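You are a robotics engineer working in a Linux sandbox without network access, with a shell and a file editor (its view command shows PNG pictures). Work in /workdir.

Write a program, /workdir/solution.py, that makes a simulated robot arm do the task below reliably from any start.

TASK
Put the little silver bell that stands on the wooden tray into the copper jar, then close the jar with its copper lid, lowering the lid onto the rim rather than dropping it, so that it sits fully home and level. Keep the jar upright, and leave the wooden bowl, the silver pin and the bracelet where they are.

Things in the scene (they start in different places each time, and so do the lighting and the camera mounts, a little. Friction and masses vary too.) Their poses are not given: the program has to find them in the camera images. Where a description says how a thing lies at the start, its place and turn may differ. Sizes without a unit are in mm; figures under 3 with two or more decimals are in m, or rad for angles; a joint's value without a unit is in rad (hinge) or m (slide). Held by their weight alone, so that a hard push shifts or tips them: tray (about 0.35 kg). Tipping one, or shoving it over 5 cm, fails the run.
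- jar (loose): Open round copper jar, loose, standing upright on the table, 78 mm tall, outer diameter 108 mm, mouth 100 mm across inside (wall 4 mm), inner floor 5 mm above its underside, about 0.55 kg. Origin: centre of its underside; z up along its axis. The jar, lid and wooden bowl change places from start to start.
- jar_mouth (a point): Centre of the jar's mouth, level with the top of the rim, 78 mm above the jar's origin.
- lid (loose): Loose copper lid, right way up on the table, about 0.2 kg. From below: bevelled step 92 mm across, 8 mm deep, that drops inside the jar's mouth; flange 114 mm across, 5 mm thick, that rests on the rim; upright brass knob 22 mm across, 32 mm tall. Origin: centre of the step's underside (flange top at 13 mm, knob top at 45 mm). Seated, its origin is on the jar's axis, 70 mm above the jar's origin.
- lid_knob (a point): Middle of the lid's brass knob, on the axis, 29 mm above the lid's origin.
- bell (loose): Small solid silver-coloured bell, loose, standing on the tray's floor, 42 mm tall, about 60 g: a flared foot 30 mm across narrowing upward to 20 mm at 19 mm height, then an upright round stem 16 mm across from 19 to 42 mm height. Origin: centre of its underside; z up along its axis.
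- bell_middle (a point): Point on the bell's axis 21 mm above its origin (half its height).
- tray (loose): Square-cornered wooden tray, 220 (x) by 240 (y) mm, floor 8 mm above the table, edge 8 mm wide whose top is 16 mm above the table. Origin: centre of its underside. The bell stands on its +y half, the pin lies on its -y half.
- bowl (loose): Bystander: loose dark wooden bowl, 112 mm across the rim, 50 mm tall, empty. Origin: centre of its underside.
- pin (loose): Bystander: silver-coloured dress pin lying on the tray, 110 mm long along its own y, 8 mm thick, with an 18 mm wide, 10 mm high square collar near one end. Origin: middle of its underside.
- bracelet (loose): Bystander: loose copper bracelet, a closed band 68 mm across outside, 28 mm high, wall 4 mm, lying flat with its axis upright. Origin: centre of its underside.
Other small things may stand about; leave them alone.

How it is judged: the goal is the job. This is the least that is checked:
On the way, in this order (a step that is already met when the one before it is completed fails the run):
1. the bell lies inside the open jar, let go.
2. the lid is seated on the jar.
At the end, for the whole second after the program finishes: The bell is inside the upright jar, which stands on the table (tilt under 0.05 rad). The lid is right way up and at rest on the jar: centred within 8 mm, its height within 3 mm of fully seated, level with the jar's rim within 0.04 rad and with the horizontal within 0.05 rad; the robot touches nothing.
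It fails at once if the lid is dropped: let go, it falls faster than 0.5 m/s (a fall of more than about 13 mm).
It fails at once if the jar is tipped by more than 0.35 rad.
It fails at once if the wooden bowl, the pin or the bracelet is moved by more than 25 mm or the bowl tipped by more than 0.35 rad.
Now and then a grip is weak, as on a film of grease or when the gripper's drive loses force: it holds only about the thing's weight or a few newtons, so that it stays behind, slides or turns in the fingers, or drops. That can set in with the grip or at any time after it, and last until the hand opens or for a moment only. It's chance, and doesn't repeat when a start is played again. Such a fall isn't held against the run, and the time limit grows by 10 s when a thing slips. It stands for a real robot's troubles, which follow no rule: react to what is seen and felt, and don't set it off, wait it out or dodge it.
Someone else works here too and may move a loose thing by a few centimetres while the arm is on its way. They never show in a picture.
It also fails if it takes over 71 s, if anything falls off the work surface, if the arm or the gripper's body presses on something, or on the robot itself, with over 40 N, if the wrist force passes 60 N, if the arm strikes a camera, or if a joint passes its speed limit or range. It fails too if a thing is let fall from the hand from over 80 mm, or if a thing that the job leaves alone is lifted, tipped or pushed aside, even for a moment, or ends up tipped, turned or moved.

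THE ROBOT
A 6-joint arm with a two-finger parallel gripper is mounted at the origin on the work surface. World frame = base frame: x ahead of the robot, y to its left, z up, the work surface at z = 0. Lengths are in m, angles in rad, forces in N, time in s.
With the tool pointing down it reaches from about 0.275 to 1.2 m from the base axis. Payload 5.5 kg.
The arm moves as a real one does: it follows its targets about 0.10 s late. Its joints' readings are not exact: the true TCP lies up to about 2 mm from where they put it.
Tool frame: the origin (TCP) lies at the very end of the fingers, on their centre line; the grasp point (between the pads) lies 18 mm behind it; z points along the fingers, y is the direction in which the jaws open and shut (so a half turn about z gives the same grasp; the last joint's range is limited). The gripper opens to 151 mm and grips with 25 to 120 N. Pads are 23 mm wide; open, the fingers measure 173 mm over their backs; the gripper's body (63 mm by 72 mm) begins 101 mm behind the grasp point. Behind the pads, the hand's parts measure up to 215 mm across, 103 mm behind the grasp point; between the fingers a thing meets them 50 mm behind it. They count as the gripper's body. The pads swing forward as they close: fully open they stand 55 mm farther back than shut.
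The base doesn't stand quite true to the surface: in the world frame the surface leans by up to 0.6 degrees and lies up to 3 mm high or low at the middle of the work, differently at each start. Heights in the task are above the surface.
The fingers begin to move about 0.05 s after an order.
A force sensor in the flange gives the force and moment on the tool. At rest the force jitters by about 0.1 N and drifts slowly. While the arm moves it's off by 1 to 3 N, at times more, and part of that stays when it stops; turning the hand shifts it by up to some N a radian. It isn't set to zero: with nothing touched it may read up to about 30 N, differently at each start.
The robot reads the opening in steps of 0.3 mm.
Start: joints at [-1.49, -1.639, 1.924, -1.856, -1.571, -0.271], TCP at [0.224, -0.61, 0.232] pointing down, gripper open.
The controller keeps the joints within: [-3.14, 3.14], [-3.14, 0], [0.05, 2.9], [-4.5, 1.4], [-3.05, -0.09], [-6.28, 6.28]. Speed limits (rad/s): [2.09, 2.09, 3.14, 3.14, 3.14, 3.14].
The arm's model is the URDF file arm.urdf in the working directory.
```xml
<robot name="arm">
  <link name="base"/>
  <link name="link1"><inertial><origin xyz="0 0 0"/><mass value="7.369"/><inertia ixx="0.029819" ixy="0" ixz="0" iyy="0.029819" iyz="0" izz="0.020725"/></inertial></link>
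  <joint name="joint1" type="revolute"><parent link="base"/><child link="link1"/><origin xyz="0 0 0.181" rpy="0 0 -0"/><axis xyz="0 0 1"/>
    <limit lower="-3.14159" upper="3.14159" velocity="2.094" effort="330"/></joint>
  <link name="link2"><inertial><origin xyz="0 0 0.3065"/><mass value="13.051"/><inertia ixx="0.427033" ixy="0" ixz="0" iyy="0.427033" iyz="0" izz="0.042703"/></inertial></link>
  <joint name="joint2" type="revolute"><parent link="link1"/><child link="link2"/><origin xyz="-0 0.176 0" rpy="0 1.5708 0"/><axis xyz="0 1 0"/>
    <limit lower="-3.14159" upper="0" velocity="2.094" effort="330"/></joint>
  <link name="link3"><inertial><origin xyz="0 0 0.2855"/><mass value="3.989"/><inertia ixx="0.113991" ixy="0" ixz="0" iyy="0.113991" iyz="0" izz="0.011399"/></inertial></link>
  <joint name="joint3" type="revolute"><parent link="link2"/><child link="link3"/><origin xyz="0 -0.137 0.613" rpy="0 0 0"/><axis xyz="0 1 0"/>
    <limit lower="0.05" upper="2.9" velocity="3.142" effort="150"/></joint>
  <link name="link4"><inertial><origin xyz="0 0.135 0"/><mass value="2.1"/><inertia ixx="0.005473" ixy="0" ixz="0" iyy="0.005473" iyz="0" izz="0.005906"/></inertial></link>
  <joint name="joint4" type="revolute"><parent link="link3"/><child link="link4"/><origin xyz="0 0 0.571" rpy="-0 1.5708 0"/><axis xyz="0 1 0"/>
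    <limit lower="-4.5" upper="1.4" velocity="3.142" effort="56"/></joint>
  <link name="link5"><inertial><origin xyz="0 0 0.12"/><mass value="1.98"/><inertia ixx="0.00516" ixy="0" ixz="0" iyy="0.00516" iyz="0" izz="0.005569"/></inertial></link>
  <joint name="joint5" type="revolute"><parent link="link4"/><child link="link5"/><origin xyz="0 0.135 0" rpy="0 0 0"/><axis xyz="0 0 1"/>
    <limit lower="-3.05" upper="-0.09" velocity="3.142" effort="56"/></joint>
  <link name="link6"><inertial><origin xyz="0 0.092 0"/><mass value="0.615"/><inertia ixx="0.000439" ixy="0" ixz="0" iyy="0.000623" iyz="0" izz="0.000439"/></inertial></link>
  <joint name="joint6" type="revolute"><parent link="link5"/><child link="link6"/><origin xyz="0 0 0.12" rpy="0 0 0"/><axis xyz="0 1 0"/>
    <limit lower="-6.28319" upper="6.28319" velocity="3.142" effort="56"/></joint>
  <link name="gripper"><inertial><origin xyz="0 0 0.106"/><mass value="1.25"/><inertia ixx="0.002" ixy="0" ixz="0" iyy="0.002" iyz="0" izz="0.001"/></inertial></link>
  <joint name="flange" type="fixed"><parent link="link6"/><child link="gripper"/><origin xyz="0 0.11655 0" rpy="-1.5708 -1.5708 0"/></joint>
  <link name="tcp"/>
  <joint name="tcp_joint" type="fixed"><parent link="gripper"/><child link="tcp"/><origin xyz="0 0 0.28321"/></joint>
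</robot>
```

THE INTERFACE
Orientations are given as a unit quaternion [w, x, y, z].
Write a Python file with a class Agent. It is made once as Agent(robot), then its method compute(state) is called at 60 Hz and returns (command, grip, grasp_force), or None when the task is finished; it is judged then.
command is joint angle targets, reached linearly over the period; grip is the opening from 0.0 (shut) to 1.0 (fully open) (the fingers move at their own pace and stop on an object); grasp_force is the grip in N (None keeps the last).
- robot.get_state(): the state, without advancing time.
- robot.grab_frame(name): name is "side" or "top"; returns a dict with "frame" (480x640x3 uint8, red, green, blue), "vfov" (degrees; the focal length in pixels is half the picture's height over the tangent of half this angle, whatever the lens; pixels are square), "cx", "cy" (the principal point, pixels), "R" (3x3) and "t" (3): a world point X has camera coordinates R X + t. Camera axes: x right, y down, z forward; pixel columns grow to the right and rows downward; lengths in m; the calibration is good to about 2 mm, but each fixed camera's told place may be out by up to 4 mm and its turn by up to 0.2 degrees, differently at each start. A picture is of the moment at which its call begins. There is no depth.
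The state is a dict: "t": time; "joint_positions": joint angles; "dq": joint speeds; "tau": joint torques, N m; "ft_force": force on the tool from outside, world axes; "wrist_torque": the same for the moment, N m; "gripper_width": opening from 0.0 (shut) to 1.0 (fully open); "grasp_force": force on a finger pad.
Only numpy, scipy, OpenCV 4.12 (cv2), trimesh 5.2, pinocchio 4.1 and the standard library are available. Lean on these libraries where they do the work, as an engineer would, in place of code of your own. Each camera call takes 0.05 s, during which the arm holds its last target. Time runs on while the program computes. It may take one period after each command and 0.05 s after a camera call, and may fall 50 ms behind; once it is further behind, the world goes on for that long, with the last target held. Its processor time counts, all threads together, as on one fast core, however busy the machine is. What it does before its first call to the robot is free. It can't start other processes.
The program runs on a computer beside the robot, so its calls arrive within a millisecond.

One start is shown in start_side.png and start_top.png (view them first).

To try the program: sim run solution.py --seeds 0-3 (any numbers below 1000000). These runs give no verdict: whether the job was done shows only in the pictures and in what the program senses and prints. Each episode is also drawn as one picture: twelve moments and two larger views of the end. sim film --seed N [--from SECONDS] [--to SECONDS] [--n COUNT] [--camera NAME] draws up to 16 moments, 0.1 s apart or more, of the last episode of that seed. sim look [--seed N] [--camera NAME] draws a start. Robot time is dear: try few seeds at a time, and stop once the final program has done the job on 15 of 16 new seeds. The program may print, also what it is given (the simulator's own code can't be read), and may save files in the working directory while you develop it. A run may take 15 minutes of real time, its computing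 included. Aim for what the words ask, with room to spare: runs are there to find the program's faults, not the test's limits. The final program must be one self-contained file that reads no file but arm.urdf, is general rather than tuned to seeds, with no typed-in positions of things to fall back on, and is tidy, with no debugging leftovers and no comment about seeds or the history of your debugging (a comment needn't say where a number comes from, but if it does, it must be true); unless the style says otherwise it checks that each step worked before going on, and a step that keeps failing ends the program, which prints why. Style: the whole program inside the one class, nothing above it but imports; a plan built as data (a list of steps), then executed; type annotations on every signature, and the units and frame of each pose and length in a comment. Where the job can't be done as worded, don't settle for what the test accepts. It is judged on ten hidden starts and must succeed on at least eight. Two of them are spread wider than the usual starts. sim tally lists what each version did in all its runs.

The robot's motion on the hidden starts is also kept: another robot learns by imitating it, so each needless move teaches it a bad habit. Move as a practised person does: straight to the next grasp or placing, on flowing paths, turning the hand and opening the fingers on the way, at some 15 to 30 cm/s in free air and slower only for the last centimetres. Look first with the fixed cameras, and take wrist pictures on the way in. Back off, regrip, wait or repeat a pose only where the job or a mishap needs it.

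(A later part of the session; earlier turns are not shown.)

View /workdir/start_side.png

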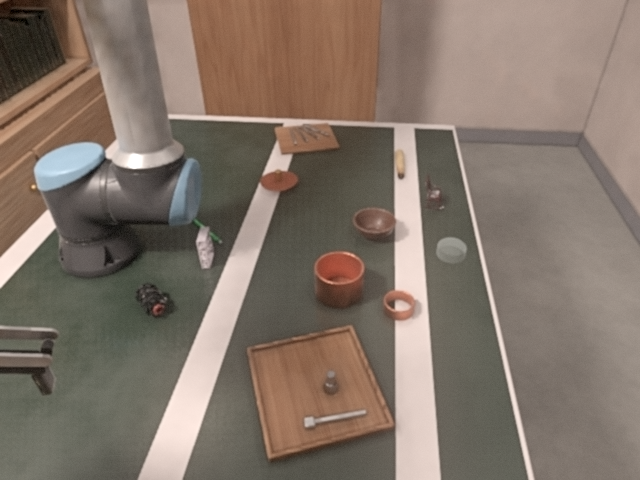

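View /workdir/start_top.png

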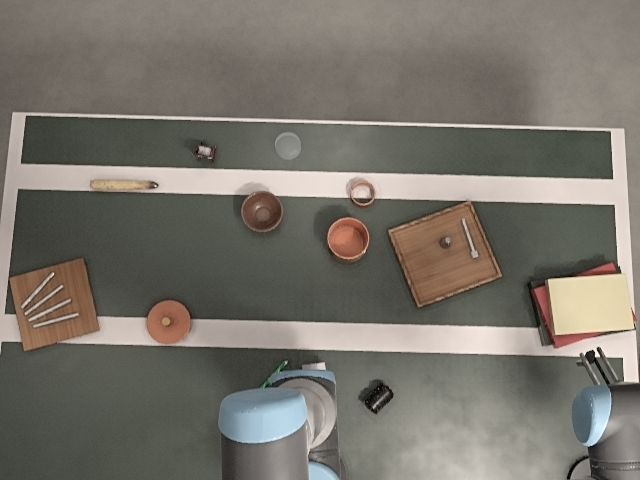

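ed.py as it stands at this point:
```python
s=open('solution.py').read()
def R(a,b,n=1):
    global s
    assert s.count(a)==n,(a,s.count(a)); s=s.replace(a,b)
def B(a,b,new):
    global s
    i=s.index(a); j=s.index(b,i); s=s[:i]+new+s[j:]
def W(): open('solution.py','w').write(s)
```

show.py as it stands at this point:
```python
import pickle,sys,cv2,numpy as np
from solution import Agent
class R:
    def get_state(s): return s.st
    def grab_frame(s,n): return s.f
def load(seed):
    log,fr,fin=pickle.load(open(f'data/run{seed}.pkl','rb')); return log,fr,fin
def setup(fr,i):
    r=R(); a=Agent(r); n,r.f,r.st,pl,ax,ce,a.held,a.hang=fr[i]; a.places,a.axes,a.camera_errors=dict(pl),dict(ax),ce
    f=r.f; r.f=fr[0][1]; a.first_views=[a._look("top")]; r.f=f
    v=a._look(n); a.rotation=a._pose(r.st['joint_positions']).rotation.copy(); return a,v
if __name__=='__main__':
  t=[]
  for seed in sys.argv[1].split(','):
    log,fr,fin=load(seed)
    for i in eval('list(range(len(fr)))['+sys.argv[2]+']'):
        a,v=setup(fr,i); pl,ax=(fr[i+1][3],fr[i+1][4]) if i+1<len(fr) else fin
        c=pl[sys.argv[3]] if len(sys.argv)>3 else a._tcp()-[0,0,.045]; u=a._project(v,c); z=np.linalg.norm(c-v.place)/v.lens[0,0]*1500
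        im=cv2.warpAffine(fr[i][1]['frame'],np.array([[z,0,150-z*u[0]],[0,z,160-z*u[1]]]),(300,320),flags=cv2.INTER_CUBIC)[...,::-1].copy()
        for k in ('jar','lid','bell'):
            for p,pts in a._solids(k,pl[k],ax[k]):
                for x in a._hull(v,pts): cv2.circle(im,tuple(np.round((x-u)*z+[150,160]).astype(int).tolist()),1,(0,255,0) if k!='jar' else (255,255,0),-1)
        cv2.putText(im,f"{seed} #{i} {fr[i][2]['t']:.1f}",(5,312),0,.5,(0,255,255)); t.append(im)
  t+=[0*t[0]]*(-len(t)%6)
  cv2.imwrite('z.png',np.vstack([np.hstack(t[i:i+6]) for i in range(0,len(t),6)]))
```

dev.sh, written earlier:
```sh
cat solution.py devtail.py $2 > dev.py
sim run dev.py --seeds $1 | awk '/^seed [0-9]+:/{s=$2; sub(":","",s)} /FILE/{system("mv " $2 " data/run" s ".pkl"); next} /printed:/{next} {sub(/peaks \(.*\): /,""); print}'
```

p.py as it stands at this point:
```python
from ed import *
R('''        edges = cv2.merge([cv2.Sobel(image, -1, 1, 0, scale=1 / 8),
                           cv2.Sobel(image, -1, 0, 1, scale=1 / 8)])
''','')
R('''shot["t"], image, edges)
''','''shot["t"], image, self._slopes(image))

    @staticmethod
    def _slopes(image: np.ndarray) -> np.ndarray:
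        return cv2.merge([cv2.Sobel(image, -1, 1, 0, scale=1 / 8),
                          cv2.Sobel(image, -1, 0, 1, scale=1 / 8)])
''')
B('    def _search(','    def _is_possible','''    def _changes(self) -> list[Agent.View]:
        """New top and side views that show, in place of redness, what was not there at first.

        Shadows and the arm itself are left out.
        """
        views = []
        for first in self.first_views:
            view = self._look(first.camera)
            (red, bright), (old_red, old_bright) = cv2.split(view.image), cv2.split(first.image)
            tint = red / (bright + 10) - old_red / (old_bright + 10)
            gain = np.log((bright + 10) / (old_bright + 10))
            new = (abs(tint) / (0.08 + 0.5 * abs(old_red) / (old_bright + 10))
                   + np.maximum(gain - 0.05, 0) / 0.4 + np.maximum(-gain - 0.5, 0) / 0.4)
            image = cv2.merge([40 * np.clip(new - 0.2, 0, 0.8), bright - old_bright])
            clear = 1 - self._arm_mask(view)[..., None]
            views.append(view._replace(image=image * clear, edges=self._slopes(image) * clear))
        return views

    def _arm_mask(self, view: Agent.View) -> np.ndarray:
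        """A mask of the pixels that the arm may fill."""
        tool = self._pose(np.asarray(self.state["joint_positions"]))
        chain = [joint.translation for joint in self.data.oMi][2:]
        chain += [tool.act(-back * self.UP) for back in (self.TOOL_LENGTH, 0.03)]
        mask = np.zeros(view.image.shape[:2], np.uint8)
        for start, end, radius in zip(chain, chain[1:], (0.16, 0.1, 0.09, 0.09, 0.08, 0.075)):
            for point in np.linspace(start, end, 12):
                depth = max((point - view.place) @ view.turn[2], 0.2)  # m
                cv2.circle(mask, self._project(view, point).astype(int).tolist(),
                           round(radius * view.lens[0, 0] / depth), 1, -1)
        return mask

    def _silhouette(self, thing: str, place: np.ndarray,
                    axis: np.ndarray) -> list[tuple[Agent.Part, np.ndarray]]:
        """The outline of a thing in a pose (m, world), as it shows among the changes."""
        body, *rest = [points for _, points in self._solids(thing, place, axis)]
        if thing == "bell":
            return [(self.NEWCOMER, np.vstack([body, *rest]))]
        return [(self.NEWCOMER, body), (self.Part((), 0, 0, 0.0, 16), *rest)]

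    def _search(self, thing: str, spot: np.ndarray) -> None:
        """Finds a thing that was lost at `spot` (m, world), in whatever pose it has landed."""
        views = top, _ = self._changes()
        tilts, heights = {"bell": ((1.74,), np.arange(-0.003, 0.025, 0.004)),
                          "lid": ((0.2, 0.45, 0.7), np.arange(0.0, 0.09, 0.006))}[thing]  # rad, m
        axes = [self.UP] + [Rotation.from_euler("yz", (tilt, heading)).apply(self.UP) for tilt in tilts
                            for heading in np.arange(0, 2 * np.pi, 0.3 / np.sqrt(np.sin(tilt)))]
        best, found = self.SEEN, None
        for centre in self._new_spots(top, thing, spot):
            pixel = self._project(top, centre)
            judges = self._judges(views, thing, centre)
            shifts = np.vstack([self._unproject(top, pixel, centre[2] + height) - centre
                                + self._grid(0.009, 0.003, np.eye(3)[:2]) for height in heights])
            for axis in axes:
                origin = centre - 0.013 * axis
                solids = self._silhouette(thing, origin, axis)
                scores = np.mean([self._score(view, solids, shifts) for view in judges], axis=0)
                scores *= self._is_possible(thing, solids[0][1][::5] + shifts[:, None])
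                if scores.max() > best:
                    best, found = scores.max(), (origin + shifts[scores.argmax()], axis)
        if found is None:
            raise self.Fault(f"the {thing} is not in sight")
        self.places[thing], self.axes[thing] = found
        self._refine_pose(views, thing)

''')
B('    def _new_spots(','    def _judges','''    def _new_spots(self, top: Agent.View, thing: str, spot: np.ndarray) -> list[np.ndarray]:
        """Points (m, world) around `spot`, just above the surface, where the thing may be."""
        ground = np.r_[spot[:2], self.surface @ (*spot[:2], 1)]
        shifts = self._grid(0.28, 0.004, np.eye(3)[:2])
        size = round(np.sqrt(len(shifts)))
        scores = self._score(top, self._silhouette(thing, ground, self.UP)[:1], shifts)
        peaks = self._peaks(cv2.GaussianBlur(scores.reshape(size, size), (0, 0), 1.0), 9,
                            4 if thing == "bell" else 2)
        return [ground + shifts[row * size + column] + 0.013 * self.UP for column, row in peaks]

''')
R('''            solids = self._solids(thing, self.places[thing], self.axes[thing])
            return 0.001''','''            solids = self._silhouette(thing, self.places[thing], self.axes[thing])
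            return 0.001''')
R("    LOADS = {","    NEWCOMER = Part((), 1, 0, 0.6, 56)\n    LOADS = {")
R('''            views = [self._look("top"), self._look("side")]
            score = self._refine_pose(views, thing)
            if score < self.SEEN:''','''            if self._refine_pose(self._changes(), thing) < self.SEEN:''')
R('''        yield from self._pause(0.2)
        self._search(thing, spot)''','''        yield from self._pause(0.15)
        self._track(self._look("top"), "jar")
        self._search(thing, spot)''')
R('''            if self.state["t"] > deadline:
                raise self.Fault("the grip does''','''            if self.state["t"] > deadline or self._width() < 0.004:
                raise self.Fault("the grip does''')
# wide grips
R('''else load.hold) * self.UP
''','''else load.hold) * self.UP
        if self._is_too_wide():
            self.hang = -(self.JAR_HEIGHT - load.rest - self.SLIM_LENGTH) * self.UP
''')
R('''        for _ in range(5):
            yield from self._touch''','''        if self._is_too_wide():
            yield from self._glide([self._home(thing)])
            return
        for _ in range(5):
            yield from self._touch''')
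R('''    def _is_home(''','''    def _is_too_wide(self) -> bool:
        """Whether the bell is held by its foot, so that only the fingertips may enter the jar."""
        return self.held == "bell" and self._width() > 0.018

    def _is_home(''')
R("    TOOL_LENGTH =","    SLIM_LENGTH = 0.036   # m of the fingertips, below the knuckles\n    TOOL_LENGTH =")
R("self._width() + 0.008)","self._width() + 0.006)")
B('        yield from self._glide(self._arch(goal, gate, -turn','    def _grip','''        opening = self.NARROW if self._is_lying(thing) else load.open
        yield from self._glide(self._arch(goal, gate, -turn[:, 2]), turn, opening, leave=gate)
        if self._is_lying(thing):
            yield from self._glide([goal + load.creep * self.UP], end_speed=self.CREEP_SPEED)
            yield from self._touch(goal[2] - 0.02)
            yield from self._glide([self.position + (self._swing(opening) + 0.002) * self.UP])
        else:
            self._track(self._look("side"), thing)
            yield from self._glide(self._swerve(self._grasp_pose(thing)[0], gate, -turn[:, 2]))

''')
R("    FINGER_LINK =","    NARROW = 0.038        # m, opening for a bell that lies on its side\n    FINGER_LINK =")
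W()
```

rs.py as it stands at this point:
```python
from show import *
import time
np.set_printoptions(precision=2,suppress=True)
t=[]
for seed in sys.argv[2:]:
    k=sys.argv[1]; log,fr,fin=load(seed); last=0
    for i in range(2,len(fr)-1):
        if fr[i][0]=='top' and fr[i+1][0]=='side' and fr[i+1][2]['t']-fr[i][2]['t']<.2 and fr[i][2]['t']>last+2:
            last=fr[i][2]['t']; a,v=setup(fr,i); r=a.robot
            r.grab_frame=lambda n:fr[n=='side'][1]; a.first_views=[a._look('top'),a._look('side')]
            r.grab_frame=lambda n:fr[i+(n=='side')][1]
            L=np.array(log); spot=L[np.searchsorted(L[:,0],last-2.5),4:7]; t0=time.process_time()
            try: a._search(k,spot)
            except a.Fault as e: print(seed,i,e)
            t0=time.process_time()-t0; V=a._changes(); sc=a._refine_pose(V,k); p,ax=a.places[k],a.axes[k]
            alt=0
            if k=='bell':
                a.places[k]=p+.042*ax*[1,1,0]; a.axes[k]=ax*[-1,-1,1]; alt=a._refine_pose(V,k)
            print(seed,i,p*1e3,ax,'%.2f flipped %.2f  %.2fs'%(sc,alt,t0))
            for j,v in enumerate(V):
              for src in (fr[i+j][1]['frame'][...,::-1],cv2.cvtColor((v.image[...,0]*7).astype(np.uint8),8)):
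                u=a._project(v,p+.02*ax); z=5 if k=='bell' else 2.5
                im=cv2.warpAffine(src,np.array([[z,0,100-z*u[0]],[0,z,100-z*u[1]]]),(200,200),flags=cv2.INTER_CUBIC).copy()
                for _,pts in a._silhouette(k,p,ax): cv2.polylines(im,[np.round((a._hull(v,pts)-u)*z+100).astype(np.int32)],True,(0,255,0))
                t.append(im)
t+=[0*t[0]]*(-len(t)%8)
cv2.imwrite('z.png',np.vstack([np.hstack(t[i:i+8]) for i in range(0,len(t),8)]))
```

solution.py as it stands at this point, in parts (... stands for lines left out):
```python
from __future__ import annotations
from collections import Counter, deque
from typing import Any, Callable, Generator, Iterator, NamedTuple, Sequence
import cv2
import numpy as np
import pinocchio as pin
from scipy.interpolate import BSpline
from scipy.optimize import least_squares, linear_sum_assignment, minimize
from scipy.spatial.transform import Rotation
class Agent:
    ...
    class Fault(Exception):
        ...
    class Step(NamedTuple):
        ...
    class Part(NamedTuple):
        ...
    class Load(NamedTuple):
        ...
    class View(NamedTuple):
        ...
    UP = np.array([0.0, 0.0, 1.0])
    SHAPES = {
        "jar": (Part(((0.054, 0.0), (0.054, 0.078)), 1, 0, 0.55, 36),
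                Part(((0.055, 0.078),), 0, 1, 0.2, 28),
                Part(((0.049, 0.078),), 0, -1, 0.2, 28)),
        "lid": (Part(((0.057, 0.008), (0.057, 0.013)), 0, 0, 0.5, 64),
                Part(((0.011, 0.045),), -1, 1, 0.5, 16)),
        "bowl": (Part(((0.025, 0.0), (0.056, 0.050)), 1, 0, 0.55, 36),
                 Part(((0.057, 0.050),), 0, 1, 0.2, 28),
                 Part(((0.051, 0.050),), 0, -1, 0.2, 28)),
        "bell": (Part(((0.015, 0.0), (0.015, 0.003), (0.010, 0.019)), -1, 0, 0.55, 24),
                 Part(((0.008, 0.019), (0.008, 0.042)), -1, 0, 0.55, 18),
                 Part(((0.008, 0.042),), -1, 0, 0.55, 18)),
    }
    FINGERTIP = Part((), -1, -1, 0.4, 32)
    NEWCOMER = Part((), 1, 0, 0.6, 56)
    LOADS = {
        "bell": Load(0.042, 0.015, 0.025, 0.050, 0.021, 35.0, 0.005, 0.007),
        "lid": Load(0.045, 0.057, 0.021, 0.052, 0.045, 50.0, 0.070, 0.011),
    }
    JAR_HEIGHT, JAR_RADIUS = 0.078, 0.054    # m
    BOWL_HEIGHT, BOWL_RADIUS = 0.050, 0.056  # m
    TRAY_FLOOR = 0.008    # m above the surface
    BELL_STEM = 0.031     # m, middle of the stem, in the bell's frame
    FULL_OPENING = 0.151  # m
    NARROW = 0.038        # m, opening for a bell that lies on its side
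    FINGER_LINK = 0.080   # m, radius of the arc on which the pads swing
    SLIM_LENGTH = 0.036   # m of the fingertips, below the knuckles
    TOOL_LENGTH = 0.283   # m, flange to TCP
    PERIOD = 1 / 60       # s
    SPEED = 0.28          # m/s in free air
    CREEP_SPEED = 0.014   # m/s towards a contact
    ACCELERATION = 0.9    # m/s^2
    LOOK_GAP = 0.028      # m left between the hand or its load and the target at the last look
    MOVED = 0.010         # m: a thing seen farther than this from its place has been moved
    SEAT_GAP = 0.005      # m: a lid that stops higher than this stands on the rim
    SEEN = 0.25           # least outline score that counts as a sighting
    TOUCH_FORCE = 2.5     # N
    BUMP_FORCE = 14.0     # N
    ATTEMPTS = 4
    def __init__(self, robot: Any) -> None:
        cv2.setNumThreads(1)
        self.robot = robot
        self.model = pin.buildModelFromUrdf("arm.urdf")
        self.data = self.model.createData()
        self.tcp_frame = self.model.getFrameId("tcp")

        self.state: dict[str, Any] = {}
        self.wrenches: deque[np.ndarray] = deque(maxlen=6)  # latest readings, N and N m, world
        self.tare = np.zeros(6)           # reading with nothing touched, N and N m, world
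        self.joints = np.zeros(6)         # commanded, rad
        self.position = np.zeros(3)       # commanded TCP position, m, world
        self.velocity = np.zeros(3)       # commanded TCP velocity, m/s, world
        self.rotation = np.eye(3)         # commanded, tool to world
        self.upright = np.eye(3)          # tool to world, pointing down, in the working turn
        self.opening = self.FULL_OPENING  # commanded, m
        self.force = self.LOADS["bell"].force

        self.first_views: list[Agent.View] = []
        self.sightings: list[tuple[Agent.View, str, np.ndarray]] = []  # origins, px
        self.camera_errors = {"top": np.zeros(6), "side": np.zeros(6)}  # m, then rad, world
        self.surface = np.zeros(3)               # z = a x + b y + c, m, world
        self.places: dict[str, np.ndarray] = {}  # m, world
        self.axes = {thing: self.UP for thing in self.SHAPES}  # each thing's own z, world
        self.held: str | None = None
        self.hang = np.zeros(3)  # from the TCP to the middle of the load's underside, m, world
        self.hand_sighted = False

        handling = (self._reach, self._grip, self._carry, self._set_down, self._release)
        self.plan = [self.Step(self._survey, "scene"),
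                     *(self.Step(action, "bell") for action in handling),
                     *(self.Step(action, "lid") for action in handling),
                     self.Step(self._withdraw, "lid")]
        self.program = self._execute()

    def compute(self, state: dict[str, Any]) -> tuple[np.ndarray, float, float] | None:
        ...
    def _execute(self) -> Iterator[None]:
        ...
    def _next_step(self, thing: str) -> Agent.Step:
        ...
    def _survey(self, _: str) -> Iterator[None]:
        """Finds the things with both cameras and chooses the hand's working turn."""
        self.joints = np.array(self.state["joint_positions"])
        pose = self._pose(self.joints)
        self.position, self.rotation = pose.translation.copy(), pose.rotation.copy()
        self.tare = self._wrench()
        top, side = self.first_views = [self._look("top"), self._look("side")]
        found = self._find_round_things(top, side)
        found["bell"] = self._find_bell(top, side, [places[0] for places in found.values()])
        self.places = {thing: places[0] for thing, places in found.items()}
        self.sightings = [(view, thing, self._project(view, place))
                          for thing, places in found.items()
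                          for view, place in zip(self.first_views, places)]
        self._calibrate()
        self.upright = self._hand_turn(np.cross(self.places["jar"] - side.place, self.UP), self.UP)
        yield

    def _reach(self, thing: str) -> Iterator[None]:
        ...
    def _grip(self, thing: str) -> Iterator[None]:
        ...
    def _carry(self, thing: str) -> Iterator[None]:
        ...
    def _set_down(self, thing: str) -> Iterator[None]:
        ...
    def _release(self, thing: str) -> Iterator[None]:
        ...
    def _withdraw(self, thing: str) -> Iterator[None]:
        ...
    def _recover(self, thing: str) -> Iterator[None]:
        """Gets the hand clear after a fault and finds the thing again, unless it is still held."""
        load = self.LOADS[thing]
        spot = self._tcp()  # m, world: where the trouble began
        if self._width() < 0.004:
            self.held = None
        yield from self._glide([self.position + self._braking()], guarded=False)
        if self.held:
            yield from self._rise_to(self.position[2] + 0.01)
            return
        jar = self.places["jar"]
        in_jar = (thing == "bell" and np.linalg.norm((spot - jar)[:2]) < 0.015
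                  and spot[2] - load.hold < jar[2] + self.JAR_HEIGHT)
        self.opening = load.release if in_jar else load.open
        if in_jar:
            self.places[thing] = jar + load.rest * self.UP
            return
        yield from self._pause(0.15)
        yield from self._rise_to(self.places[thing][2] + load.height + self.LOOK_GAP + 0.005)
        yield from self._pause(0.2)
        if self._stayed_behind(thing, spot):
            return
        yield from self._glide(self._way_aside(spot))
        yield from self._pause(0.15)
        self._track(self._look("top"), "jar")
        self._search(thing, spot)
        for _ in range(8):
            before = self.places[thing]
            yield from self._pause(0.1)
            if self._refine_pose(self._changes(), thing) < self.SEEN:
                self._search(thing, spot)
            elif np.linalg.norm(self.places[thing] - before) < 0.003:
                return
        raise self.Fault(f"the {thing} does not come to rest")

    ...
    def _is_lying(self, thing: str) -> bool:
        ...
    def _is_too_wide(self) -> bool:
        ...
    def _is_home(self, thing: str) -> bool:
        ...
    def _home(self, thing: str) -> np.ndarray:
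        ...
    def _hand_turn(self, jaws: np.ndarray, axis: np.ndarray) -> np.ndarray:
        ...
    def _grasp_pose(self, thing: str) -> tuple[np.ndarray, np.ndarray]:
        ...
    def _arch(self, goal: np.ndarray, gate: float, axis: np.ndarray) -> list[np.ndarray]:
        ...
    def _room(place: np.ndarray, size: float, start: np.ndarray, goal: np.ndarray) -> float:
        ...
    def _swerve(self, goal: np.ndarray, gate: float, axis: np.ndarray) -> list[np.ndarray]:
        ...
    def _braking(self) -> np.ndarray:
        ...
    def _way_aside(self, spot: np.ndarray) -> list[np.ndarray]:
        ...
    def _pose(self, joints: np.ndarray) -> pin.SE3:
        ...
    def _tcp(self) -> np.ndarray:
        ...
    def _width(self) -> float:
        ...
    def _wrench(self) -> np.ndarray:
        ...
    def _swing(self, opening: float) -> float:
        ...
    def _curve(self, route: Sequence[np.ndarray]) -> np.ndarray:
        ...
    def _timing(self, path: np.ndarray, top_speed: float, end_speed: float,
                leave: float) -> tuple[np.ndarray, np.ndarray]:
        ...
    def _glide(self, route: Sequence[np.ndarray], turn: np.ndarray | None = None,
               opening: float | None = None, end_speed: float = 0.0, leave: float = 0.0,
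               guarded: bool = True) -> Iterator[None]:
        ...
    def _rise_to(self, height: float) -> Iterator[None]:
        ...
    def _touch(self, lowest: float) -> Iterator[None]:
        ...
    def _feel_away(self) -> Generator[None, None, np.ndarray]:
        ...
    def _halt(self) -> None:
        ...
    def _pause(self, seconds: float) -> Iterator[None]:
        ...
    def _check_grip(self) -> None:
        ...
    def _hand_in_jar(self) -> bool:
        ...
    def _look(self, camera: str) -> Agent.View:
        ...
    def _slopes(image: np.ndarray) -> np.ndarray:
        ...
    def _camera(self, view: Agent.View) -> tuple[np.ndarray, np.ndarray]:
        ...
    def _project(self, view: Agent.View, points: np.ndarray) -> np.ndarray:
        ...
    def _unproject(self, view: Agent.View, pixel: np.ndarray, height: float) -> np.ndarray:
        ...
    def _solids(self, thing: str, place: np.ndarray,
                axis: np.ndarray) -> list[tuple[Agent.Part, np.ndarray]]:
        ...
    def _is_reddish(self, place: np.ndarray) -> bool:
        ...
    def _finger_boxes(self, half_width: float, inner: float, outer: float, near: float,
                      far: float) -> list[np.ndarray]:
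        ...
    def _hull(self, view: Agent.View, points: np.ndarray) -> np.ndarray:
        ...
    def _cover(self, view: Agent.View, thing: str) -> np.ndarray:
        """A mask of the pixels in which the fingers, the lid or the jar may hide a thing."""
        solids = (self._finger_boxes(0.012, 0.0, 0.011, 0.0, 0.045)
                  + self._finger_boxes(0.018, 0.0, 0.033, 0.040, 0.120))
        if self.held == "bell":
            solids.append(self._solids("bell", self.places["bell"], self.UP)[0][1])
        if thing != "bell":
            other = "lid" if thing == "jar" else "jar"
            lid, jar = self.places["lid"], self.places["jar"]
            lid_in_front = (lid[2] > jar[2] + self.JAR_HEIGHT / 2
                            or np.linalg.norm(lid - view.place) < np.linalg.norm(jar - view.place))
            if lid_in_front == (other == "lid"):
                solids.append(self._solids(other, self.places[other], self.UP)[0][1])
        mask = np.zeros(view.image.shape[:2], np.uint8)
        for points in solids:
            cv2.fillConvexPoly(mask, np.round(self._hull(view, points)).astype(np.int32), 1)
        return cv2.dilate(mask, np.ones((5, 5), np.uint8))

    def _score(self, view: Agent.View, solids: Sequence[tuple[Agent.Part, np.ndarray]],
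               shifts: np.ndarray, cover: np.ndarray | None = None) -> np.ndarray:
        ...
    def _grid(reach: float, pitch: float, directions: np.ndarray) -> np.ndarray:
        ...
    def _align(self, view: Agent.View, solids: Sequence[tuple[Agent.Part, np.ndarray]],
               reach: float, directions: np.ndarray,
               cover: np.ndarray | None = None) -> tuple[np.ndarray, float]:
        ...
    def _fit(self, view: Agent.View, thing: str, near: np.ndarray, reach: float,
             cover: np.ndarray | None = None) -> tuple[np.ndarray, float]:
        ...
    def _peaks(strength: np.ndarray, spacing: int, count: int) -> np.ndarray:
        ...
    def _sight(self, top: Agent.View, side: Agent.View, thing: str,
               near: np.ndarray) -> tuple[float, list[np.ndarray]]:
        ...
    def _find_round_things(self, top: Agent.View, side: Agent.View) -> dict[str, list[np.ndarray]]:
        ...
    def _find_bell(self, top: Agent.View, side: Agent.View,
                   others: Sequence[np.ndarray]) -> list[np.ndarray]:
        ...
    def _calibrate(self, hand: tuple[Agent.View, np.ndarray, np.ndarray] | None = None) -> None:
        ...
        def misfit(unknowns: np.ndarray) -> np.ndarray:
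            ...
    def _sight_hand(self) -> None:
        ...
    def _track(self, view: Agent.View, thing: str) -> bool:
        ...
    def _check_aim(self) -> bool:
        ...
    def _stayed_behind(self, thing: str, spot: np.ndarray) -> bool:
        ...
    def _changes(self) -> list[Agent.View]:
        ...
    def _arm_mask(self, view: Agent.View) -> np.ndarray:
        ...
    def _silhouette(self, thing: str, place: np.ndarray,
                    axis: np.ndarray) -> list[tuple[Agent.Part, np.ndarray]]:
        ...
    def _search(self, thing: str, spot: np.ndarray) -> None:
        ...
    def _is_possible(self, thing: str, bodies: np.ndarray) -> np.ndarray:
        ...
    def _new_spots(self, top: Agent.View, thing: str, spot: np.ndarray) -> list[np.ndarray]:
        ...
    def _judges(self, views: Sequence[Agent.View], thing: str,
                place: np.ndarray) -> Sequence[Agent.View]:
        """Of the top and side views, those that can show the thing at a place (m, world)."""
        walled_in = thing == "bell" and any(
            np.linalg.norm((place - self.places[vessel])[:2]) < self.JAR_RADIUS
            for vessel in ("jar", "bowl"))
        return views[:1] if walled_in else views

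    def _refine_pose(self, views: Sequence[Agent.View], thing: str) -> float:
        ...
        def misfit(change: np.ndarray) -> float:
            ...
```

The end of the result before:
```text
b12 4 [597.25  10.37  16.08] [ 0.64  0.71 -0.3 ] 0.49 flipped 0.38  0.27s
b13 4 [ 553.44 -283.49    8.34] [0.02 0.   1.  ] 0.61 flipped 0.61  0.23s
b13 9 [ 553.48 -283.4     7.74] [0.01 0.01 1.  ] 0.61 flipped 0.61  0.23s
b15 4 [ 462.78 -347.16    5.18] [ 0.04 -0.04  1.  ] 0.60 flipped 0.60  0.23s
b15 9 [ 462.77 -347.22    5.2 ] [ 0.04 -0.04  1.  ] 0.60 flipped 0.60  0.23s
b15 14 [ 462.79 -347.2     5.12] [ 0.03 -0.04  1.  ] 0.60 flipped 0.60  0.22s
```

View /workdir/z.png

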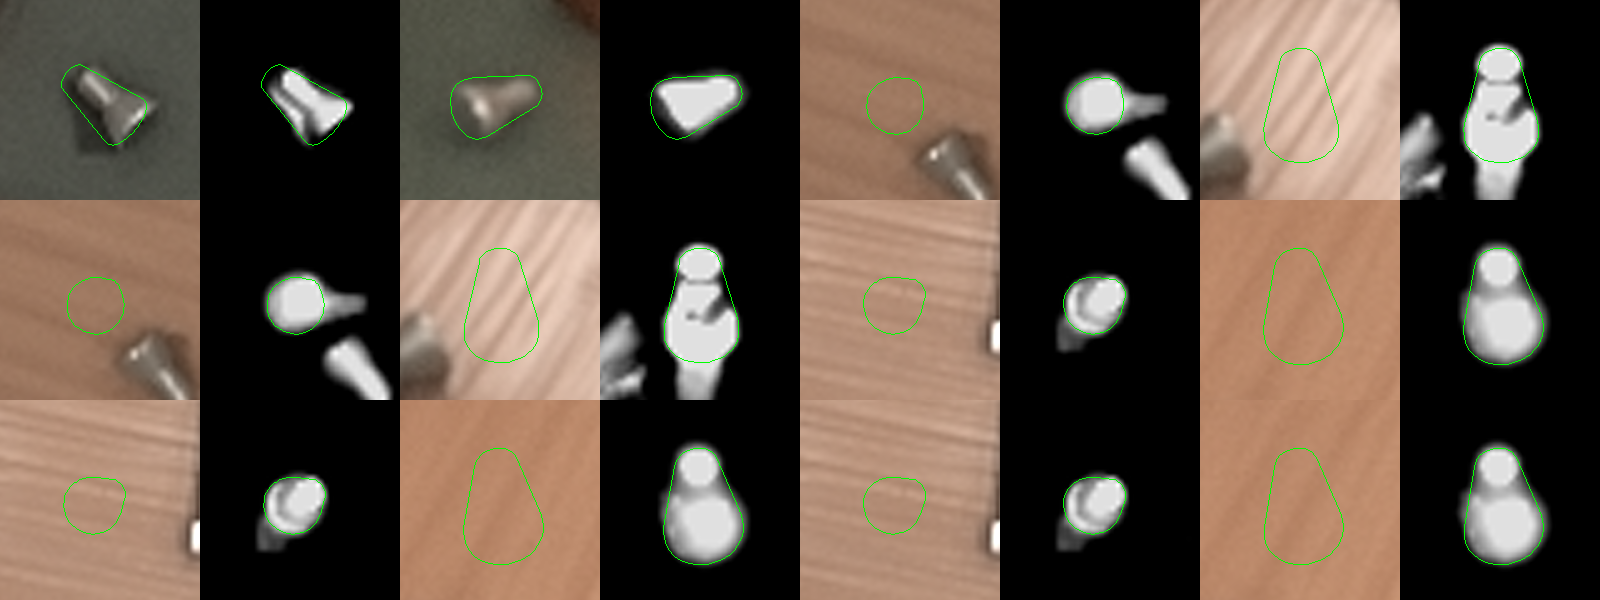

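```bash
cd /workdir; cat > p.py <<'E'
from ed import *
B('    def _changes(','            tint =','''    def _changes(self, thing: str) -> list[Agent.View]:
        """New top and side views in which to seek a lost thing, with the arm left out.

        In place of redness the first two show what was not there at first, shadows apart.
        The lid stands out by itself, so for it the plain views follow.
        """
        views, plain = [], []
        for first in self.first_views:
            view = self._look(first.camera)
            red, bright = cv2.split(view.image)
            gap = self._mask(first, [points for _, points
                                     in self._silhouette(thing, self.first_places[thing], self.UP)], 4)
            old_red, old_bright = (cv2.inpaint(channel, gap, 3, cv2.INPAINT_NS)
                                   for channel in cv2.split(first.image))
''')
R('''* clear))
        return views
''','''* clear))
            plain.append(view._replace(edges=view.edges * clear))
        return views + plain if thing == "lid" else views
''')
R("views = top, _ = self._changes()","views = top, *_ = self._changes(thing)")
R("self._changes(), thing","self._changes(thing), thing")
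R('''        mask = np.zeros(view.image.shape[:2], np.uint8)
        for points in solids:''','''        return self._mask(view, solids, 2)

    def _mask(self, view: Agent.View, solids: Sequence[np.ndarray], margin: int) -> np.ndarray:
        """A mask of the pixels within `margin` (px) of solids spanned by points (m, world)."""
        mask = np.zeros(view.image.shape[:2], np.uint8)
        for points in solids:''')
R("np.ones((5, 5), np.uint8))","None, iterations=margin)")
R("        self.axes = {thing","        self.first_places: dict[str, np.ndarray] = {}  # m, world\n        self.axes = {thing")
R("        self._calibrate()\n","        self._calibrate()\n        self.first_places = dict(self.places)\n")
R('''        self._track(self._look("top"), "jar")
''','''        top = self._look("top")
        if thing == "bell":
            self._track(top, "jar")
            if self._shows_bell_in_jar(top):
                self.places[thing] = self.places["jar"] + load.rest * self.UP
                return
''')
R('''    def _changes(''','''    def _shows_bell_in_jar(self, top: Agent.View) -> bool:
        """Whether something grey shows through the jar's mouth."""
        mouth = self._mask(top, [self._solids("jar", self.places["jar"], self.UP)[-1][1]], 0)
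        red, bright = top.image[cv2.erode(mouth, None, iterations=2) > 0].T
        hue = red / (bright + 20)
        return bool(np.sum(hue < 0.5 * np.median(hue)) > 10)

    def _changes(''')
B('        walled_in = thing','        return views[:1]','''        walled_in = (thing == "bell"
                     and np.linalg.norm((place - self.places["bowl"])[:2]) < 0.8 * self.BOWL_RADIUS)
''')
W()
E
python3 p.py; sed -i 's/a._changes()/a._changes(k)/; s/enumerate(V)/enumerate(V[:2])/; s/; r=a.robot$/; r=a.robot; a.first_places=fr[2][3]/' rs.py; OMP_NUM_THREADS=1 python3 rs.py bell b12 b13 b15
cat > ij.py <<'E'
from show import *
for seed in [4,6,7,8,9,10,11,12,13,15]:
    log,fr,fin=load(seed); i=[j for j,f in enumerate(fr) if f[0]=='top'][-1]; a,v=setup(fr,i); o=[]
    for top,p in((v,a.places['jar']),(a.first_views[0],fr[4][3]['jar'])):
        m=a._mask(top,[a._solids('jar',p,a.UP)[-1][1]],0); r,b=top.image[cv2.erode(m,None,iterations=2)>0].T; h=r/(b+20); o.append((int((h<.5*np.median(h)).sum()),round(float(h.min()/np.median(h)),2)))
    print(seed,o)
E
python3 ij.py
```

View /workdir/z.png

```text
b12 4 [597.25  10.37  16.08] [ 0.64  0.71 -0.3 ] 0.49 flipped 0.38  0.25s
b13 4 [ 530.45 -298.74   18.76] [-0.71 -0.67 -0.22] 0.42 flipped 0.37  0.24s
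b13 9 [ 531.55 -300.21   13.8 ] [-0.76 -0.65 -0.03] 0.44 flipped 0.38  0.24s
b15 4 [ 472.73 -126.34    9.51] [ 0.46  0.87 -0.17] 0.42 flipped 0.35  0.23s
b15 9 [ 470.23 -126.86    5.49] [0.54 0.84 0.02] 0.45 flipped 0.36  0.23s
b15 14 [ 474.35 -125.74   10.71] [ 0.41  0.88 -0.23] 0.43 flipped 0.35  0.24s
4 [(38, 0.11), (0, 0.87)]
6 [(32, 0.18), (0, 0.92)]
7 [(42, -0.04), (0, 0.83)]
8 [(65, 0.02), (0, 0.82)]
9 [(46, 0.14), (0, 0.83)]
10 [(48, 0.14), (0, 0.9)]
11 [(46, 0.12), (0, 0.84)]
12 [(49, 0.27), (0, 0.88)]
13 [(160, -0.48), (0, 0.84)]
15 [(32, 0.31), (0, 0.92)]
```

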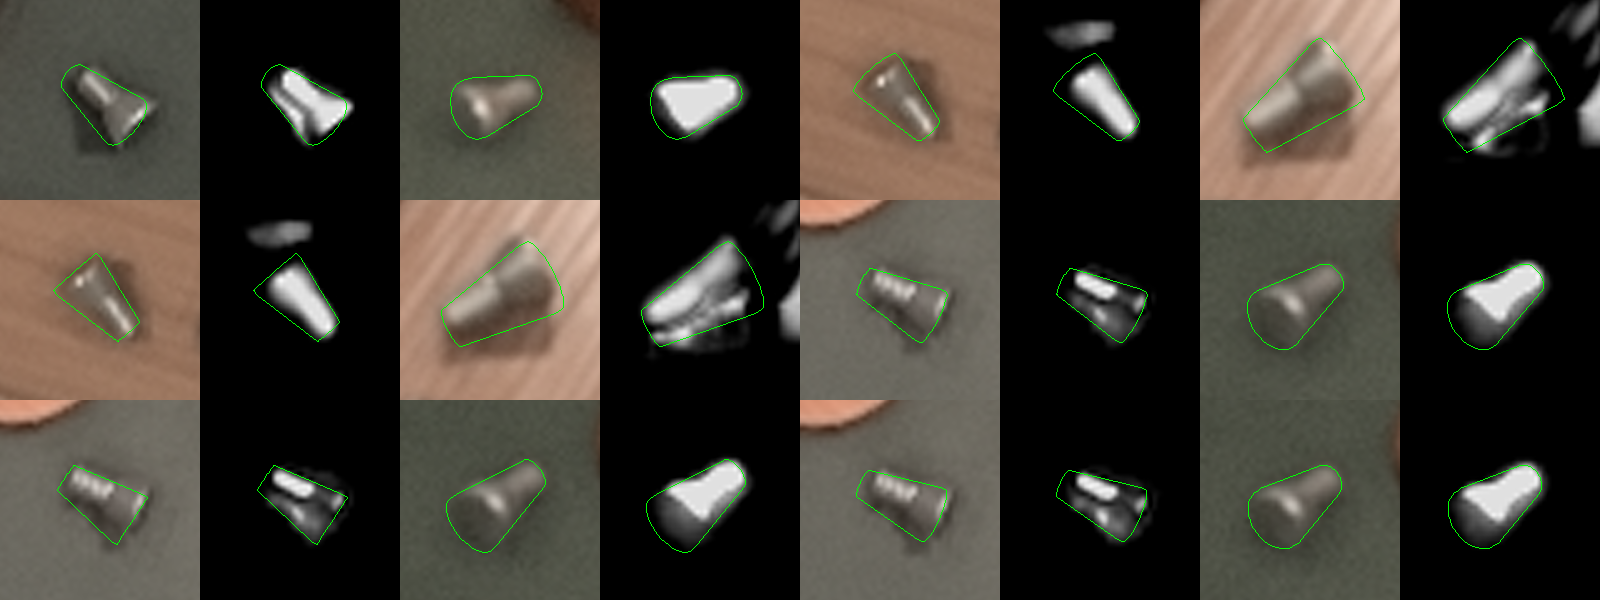

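```bash
cd /workdir; cat > p.py <<'E'
from ed import *
R('''        yield from self._glide([self.position + self._braking()], guarded=False)
''','''        if self.velocity[2] < -0.005 and np.linalg.norm(self.velocity[:2]) < 0.1:
            self._halt()
        yield from self._glide([self.position + self._braking()], guarded=False)
''')
W()
E
python3 p.py; cat > inj_lid.py <<'E'
    def _check_aim(s):
        r=super()._check_aim()
        if s.held=='lid' and s.inj is None:
            a=s.rng.uniform(0,6.28); s.inj=MAG; d=s.inj*np.array([np.cos(a),np.sin(a),0]); s.true=s.places['jar']; s.places['jar']=s.places['jar']+d; print('INJECT',d*1e3)
        return r
    def _set_down(s,k):
        if k=='lid' and s.inj>.012 and not s.phase:
            s.phase=1; yield from s._touch(0); s.places['jar']=s.true; return
        yield from super()._set_down(k)
    def _feel_away(s):
        r=yield from super()._feel_away(); print('away',r*10,(s._wrench()-s.tare)[:3]); return r
E
F='track bell|hand \[|topjar|drawn'
bash dev.sh 14-16 inj_bell.py | grep -Ev "$F"; sed 's/MAG/.008/' inj_lid.py > i.py; bash dev.sh 17-19 i.py| grep -Ev "$F";  sed 's/MAG/.016/' inj_lid.py > i.py; bash dev.sh 5-6 i.py| grep -Ev "$F"
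```

```text
seed 14: ran (23.24 s, 0.28 s of it while the program computed)
  {'wrist_N': 27.1, 'joint_speed': 0.45}
    INJECT -0.12856844320393473
    5.0 s, carry bell: the bell slipped out of the fingers
    7.7 track jar [0.  0.6] 0.58 False 
    7.8 refine bell [ 640.9 -112.1   14.7] [ 97.8   0.2 -20.6] 0.58
    8.2 refine bell [ 640.9 -112.1   14.7] [ 97.8   0.2 -20.6] 0.57
    home? bell [ 106.  -363.    17.2] [ 97.8   0.2 -20.6]
    13.7 track jar [ 0.  -0.6] 0.41 False 
    15.2 touch bell 0.6 [-0.  -0.2  3.2] w 13.0
    17.0 track lid [0.  0.6] 0.57 False 
    19.7 track jar [-0.6 -1.2] 0.35 False [ -0.6  -0.1 -21. ]
    21.0 touch lid 0.5 [-4.1 -1.  13.9] w 18.6
    final [ 0.  -0.6  0. ] 0.48
    Done: the bell is in the jar and the lid is seated.
seed 15: ran (22.2 s, 0.25 s of it while the program computed)
  {'wrist_N': 11.51, 'joint_speed': 0.33}
    INJECT 0.09564563822420505
    4.0 s, carry bell: the bell slipped out of the fingers
    6.5 track jar [0.6 0.6] 0.54 False 
    6.6 refine bell [ 481.2 -378.2   -8.3] [ 4.5  0.7 99.9] 0.44
    7.0 refine bell [ 481.  -378.    -8.4] [ 4.4  0.7 99.9] 0.44
    home? bell [  40.  -612.4   -7.6] [ 4.4  0.7 99.9]
    12.4 track jar [-0.6 -1.2] 0.37 False 
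    15.7 track lid [0.6 0.6] 0.55 False 
    18.8 track jar [-1.2 -3.1] 0.34 False [  0.6   0.1 -21. ]
    20.0 touch lid 2.1 [-2.5 -0.  13.4] w 18.3
    final [0.6 0.  0. ] 0.42
    Done: the bell is in the jar and the lid is seated.
seed 16: ran (21.52 s, 0.26 s of it while the program computed)
  {'wrist_N': 14.55, 'joint_speed': 0.28}; upsets: ['jar was moved 20 mm at 11.4 s']
    INJECT 0.0914221941944502
    4.8 s, carry bell: the bell slipped out of the fingers
    7.5 track jar [0.6 0. ] 0.54 False 
    7.6 refine bell [ 610.3 -182.2    8.3] [-3.8  0.7 99.9] 0.37
    7.9 refine bell [ 610.2 -182.5    8.2] [-3.5  2.  99.9] 0.37
    home? bell [  68.6 -338.4    7.7] [-3.5  2.  99.9]
    12.3 track jar [18.7 -3.7] 0.42 True 
    14.0 touch bell -1.0 [-1.8  1.2  8.4] w 13.0
    15.5 track lid [ 1.2 -0.6] 0.55 False 
    18.0 track jar [0.  1.2] 0.41 False [ -1.9  -0.3 -21. ]
    19.3 touch lid 0.5 [-0.6  0.   4.2] w 18.6
    final [0.  1.9 0. ] 0.46
    Done: the bell is in the jar and the lid is seated.
3 run
seed 17: ran (18.05 s, 0.08 s of it while the program computed)
  {'wrist_N': 13.86, 'joint_speed': 0.31}
    6.6 track jar [-0.6 -1.3] 0.41 False 
    7.8 touch bell 4.5 [-2.7 -0.5 12.5] w 12.7
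    10.3 track lid [0.  0.6] 0.57 False 
    13.6 track jar [-1.3  0. ] 0.30 False [ -1.8  -0.3 -21. ]
    INJECT [ 4.9 -6.3  0. ]
    14.2 touch lid 10.5 [-0.8  0.8  3.9] w 18.6
    away [-4.8  8.8  0. ] [-0.2 -0.   5. ]
    14.6 track jar [-4.4  4.9] 0.24 False [ -1.2  -0.2 -21. ]
    15.8 touch lid 2.8 [-3.5 -1.  14.2] w 18.6
    final [-1.2  0.6  0. ] 0.54
    Done: the bell is in the jar and the lid is seated.
seed 18: ran (16.69 s, 0.09 s of it while the program computed)
  {'wrist_N': 12.88, 'joint_speed': 0.28}; upsets: ['jar was moved 35 mm at 6.0 s']
    6.7 track jar [31.2 14.4] 0.40 True 
    8.4 touch bell -1.5 [-3.7 -0.9 14. ] w 13.0
    10.5 track lid [0. 0.] 0.53 False 
    13.3 track jar [ 0.6 -2.4] 0.33 False [  0.6   0.1 -21. ]
    INJECT [-7.9  1.3  0. ]
    14.2 touch lid 7.2 [ 0.3 -1.   3.9] w 18.6
    away [10. -0.  0.] [ 0.2 -0.3  5.6]
    14.5 track jar [-19.3  23.2] 0.18 False [  0.6   0.1 -29.8]
    final [-0.6  1.9  0. ] 0.34
    Done: the bell is in the jar and the lid is seated.
seed 19: ran (16.29 s, 0.09 s of it while the program computed)
  {'wrist_N': 13.52, 'joint_speed': 0.28}
    6.5 track jar [-0.6  0. ] 0.39 False 
    8.0 touch bell 0.4 [-4.1 -1.2 13.9] w 12.7
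    10.1 track lid [0.6 0.6] 0.52 False 
    13.2 track jar [-0.6 -2.5] 0.35 False [ -1.3  -0.2 -21. ]
    INJECT [7.8 1.8 0. ]
    13.8 touch lid 10.8 [-1.6  0.1  5.8] w 18.1
    away [-9.9  1.3  0. ] [0.9 0.2 4.8]
    14.1 track jar [-8.7  5.6] 0.24 False [ -3.8  -0.6 -29.1]
    final [-3.7  6.2  0. ] 0.42
    Done: the bell is in the jar and the lid is seated.
3 run
seed 5: ran (35.66 s, 0.69 s of it while the program computed)
  {'wrist_N': 13.06, 'joint_speed': 0.37}
    5.9 track jar [0. 0.] 0.55 False 
    7.2 touch bell 1.3 [-4.   1.4 14. ] w 12.7
    9.4 track lid [-0.6  0. ] 0.64 False 
    12.5 track jar [1.3 1.8] 0.40 False [ -3.   -0.8 -21. ]
    INJECT [14.8 -6.   0. ]
    13.3 touch lid 9.4 [-0.9 -0.4  4.1] w 18.6
    final [10.6  2.5  0. ] 0.49
    14.2 s, withdraw lid: the lid does not sit on the jar
    16.4 refine lid [443.4 -10.3  76. ] [-19.9  -2.7  98. ] 0.52
    17.1 refine lid [443.4 -10.3  76. ] [-19.9  -2.7  98. ] 0.52
    home? lid [18.7 -3.6 76.8] [-19.9  -2.7  98. ]
    18.6 track lid [-0.6  0. ] 0.50 False 
    20.3 track jar [0.6 1.9] 0.40 False [ -1.8  -0.5 -21. ]
    21.3 touch lid 5.7 [1.2 0.1 2.6] w 18.6
    away [ 3.7 -9.3  0. ] [0.6 0.7 2.8]
    21.6 track jar [-2.5  6.2] 0.28 False [ -1.8  -0.5 -21. ]
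    22.4 touch lid 5.6 [-0.2 -0.1  3.4] w 18.6
    away [-2.2 -9.7  0. ] [-0.5  1.   3.7]
    22.7 track jar [-3.7 10.6] 0.26 True [ -1.8  -0.5 -21. ]
    22.7 s, set_down lid: the jar has moved
    23.6 track jar [ 3.1 -6.2] 0.39 False [ -2.4  -0.6 -21. ]
    24.1 touch lid 12.0 [ 0.1 -2.6  2.9] w 18.6
    away [ 0.3 10.  -0. ] [ 0.3 -1.1  1.3]
    24.4 track jar [ 0.1 -2.6] 0.30 False [ -3.   -0.8 -27.2]
    25.1 touch lid 6.7 [ 0.2 -0.6  3.1] w 18.6
    away [-2.1 -9.8  0. ] [0.  0.4 3.1]
    25.4 track jar [  1.3 -11.9] 0.36 True [ -2.4  -0.6 -27.2]
    25.4 s, set_down lid: the jar has moved
    26.3 track jar [0.6 2.5] 0.41 False [ -1.8  -0.5 -19.7]
    27.2 touch lid 6.9 [0.4 0.3 2.7] w 18.6
    away [ 2.6 -9.6  0. ] [0.4 0.5 2.9]
    27.5 track jar [-2.5  8.7] 0.28 False [ -1.3  -0.3 -19.7]
    28.2 touch lid 7.5 [-1.5  0.7  6.8] w 18.6
    away [ 1.8 -9.8  0. ] [-0.6  0.6  5.9]
    28.5 track jar [-3.1 11.8] 0.26 True [ -2.4  -0.6 -19.7]
    28.5 s, set_down lid: the jar has moved
    29.4 track jar [ 1.9 -6.3] 0.39 False [ -2.4  -0.6 -19.7]
    29.9 touch lid 12.9 [ 0.  -1.7  2.6] w 18.6
    away [ 9.9  1.7 -0. ] [ 0.6 -0.1  0.2]
    30.2 track jar [-0.6  0.6] 0.28 False [ -2.4  -0.6 -26.6]
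    31.0 touch lid 5.8 [-0.9 -2.1  3.4] w 18.6
    away [-3.   9.5  0. ] [-0.2 -1.2  1.2]
    31.3 track jar [-3.1  0.6] 0.28 False [ -1.8  -0.5 -26.6]
    31.9 touch lid 7.2 [-0.  -0.2  3.3] w 18.6
    away [ -0.1 -10.    0. ] [0.1 0.5 3.5]
    32.2 track jar [-0.6 -7.6] 0.25 False [ -3.   -0.8 -26.6]
    33.1 touch lid 5.1 [ 0.1 -1.7  2.6] w 18.6
    away [ 9.1  4.2 -0. ] [ 0.5 -1.4  1.9]
    33.4 track jar [-0.6  1.8] 0.28 False [ -3.   -0.8 -26.6]
    final [-0.6 -2.5  0. ] 0.53
    Done: the bell is in the jar and the lid is seated.
seed 6: ran (26.07 s, 0.76 s of it while the program computed)
  {'wrist_N': 13.15, 'joint_speed': 0.29}
    5.4 track jar [0.  0.6] 0.40 False 
    7.0 touch bell -0.1 [-1.1  0.7 10.5] w 13.0
    9.1 track lid [ 0.6 -0.6] 0.51 False 
    12.1 track jar [-0.6  4.3] 0.36 False [ -0.6  -0.1 -21. ]
    INJECT [15.7  3.1  0. ]
    13.0 touch lid 7.0 [-2.   0.4  4.6] w 18.8
    final [10.  11.2  0. ] 0.38
    13.9 s, withdraw lid: the lid does not sit on the jar
    16.2 refine lid [577.1  91.4  78.4] [-18.7  -1.2  98.2] 0.47
    17.0 refine lid [577.1  91.4  78.5] [-18.6  -1.2  98.3] 0.47
    home? lid [16.4  3.5 78.4] [-18.6  -1.2  98.3]
    18.6 track lid [ 0.  -1.8] 0.44 False 
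    20.4 track jar [-0.6  4.3] 0.36 False [ -1.2  -0.1 -21. ]
    21.4 touch lid 5.4 [0.5 0.6 2.6] w 18.3
    away [-2.   9.8  0. ] [ 0.6 -0.4  2.6]
    21.7 track jar [-0.6  2.4] 0.18 False [ -1.2  -0.1 -21. ]
    22.3 touch lid 7.3 [-0.2 -0.5  2.7] w 18.3
    away [ 8.8 -4.8  0. ] [-0.2  0.6 -1.1]
    22.6 track jar [ 0.  -5.1] 0.20 False [ -1.8  -0.2 -21. ]
    23.5 touch lid 5.2 [-0.4  0.6  3.3] w 18.3
    away [-3.2  9.5  0. ] [ 0.4 -0.7  3.2]
    23.8 track jar [-4.4  3.7] 0.19 False [ -1.2  -0.1 -21. ]
    final [-1.2  2.5  0. ] 0.46
    Done: the bell is in the jar and the lid is seated.
2 run
```

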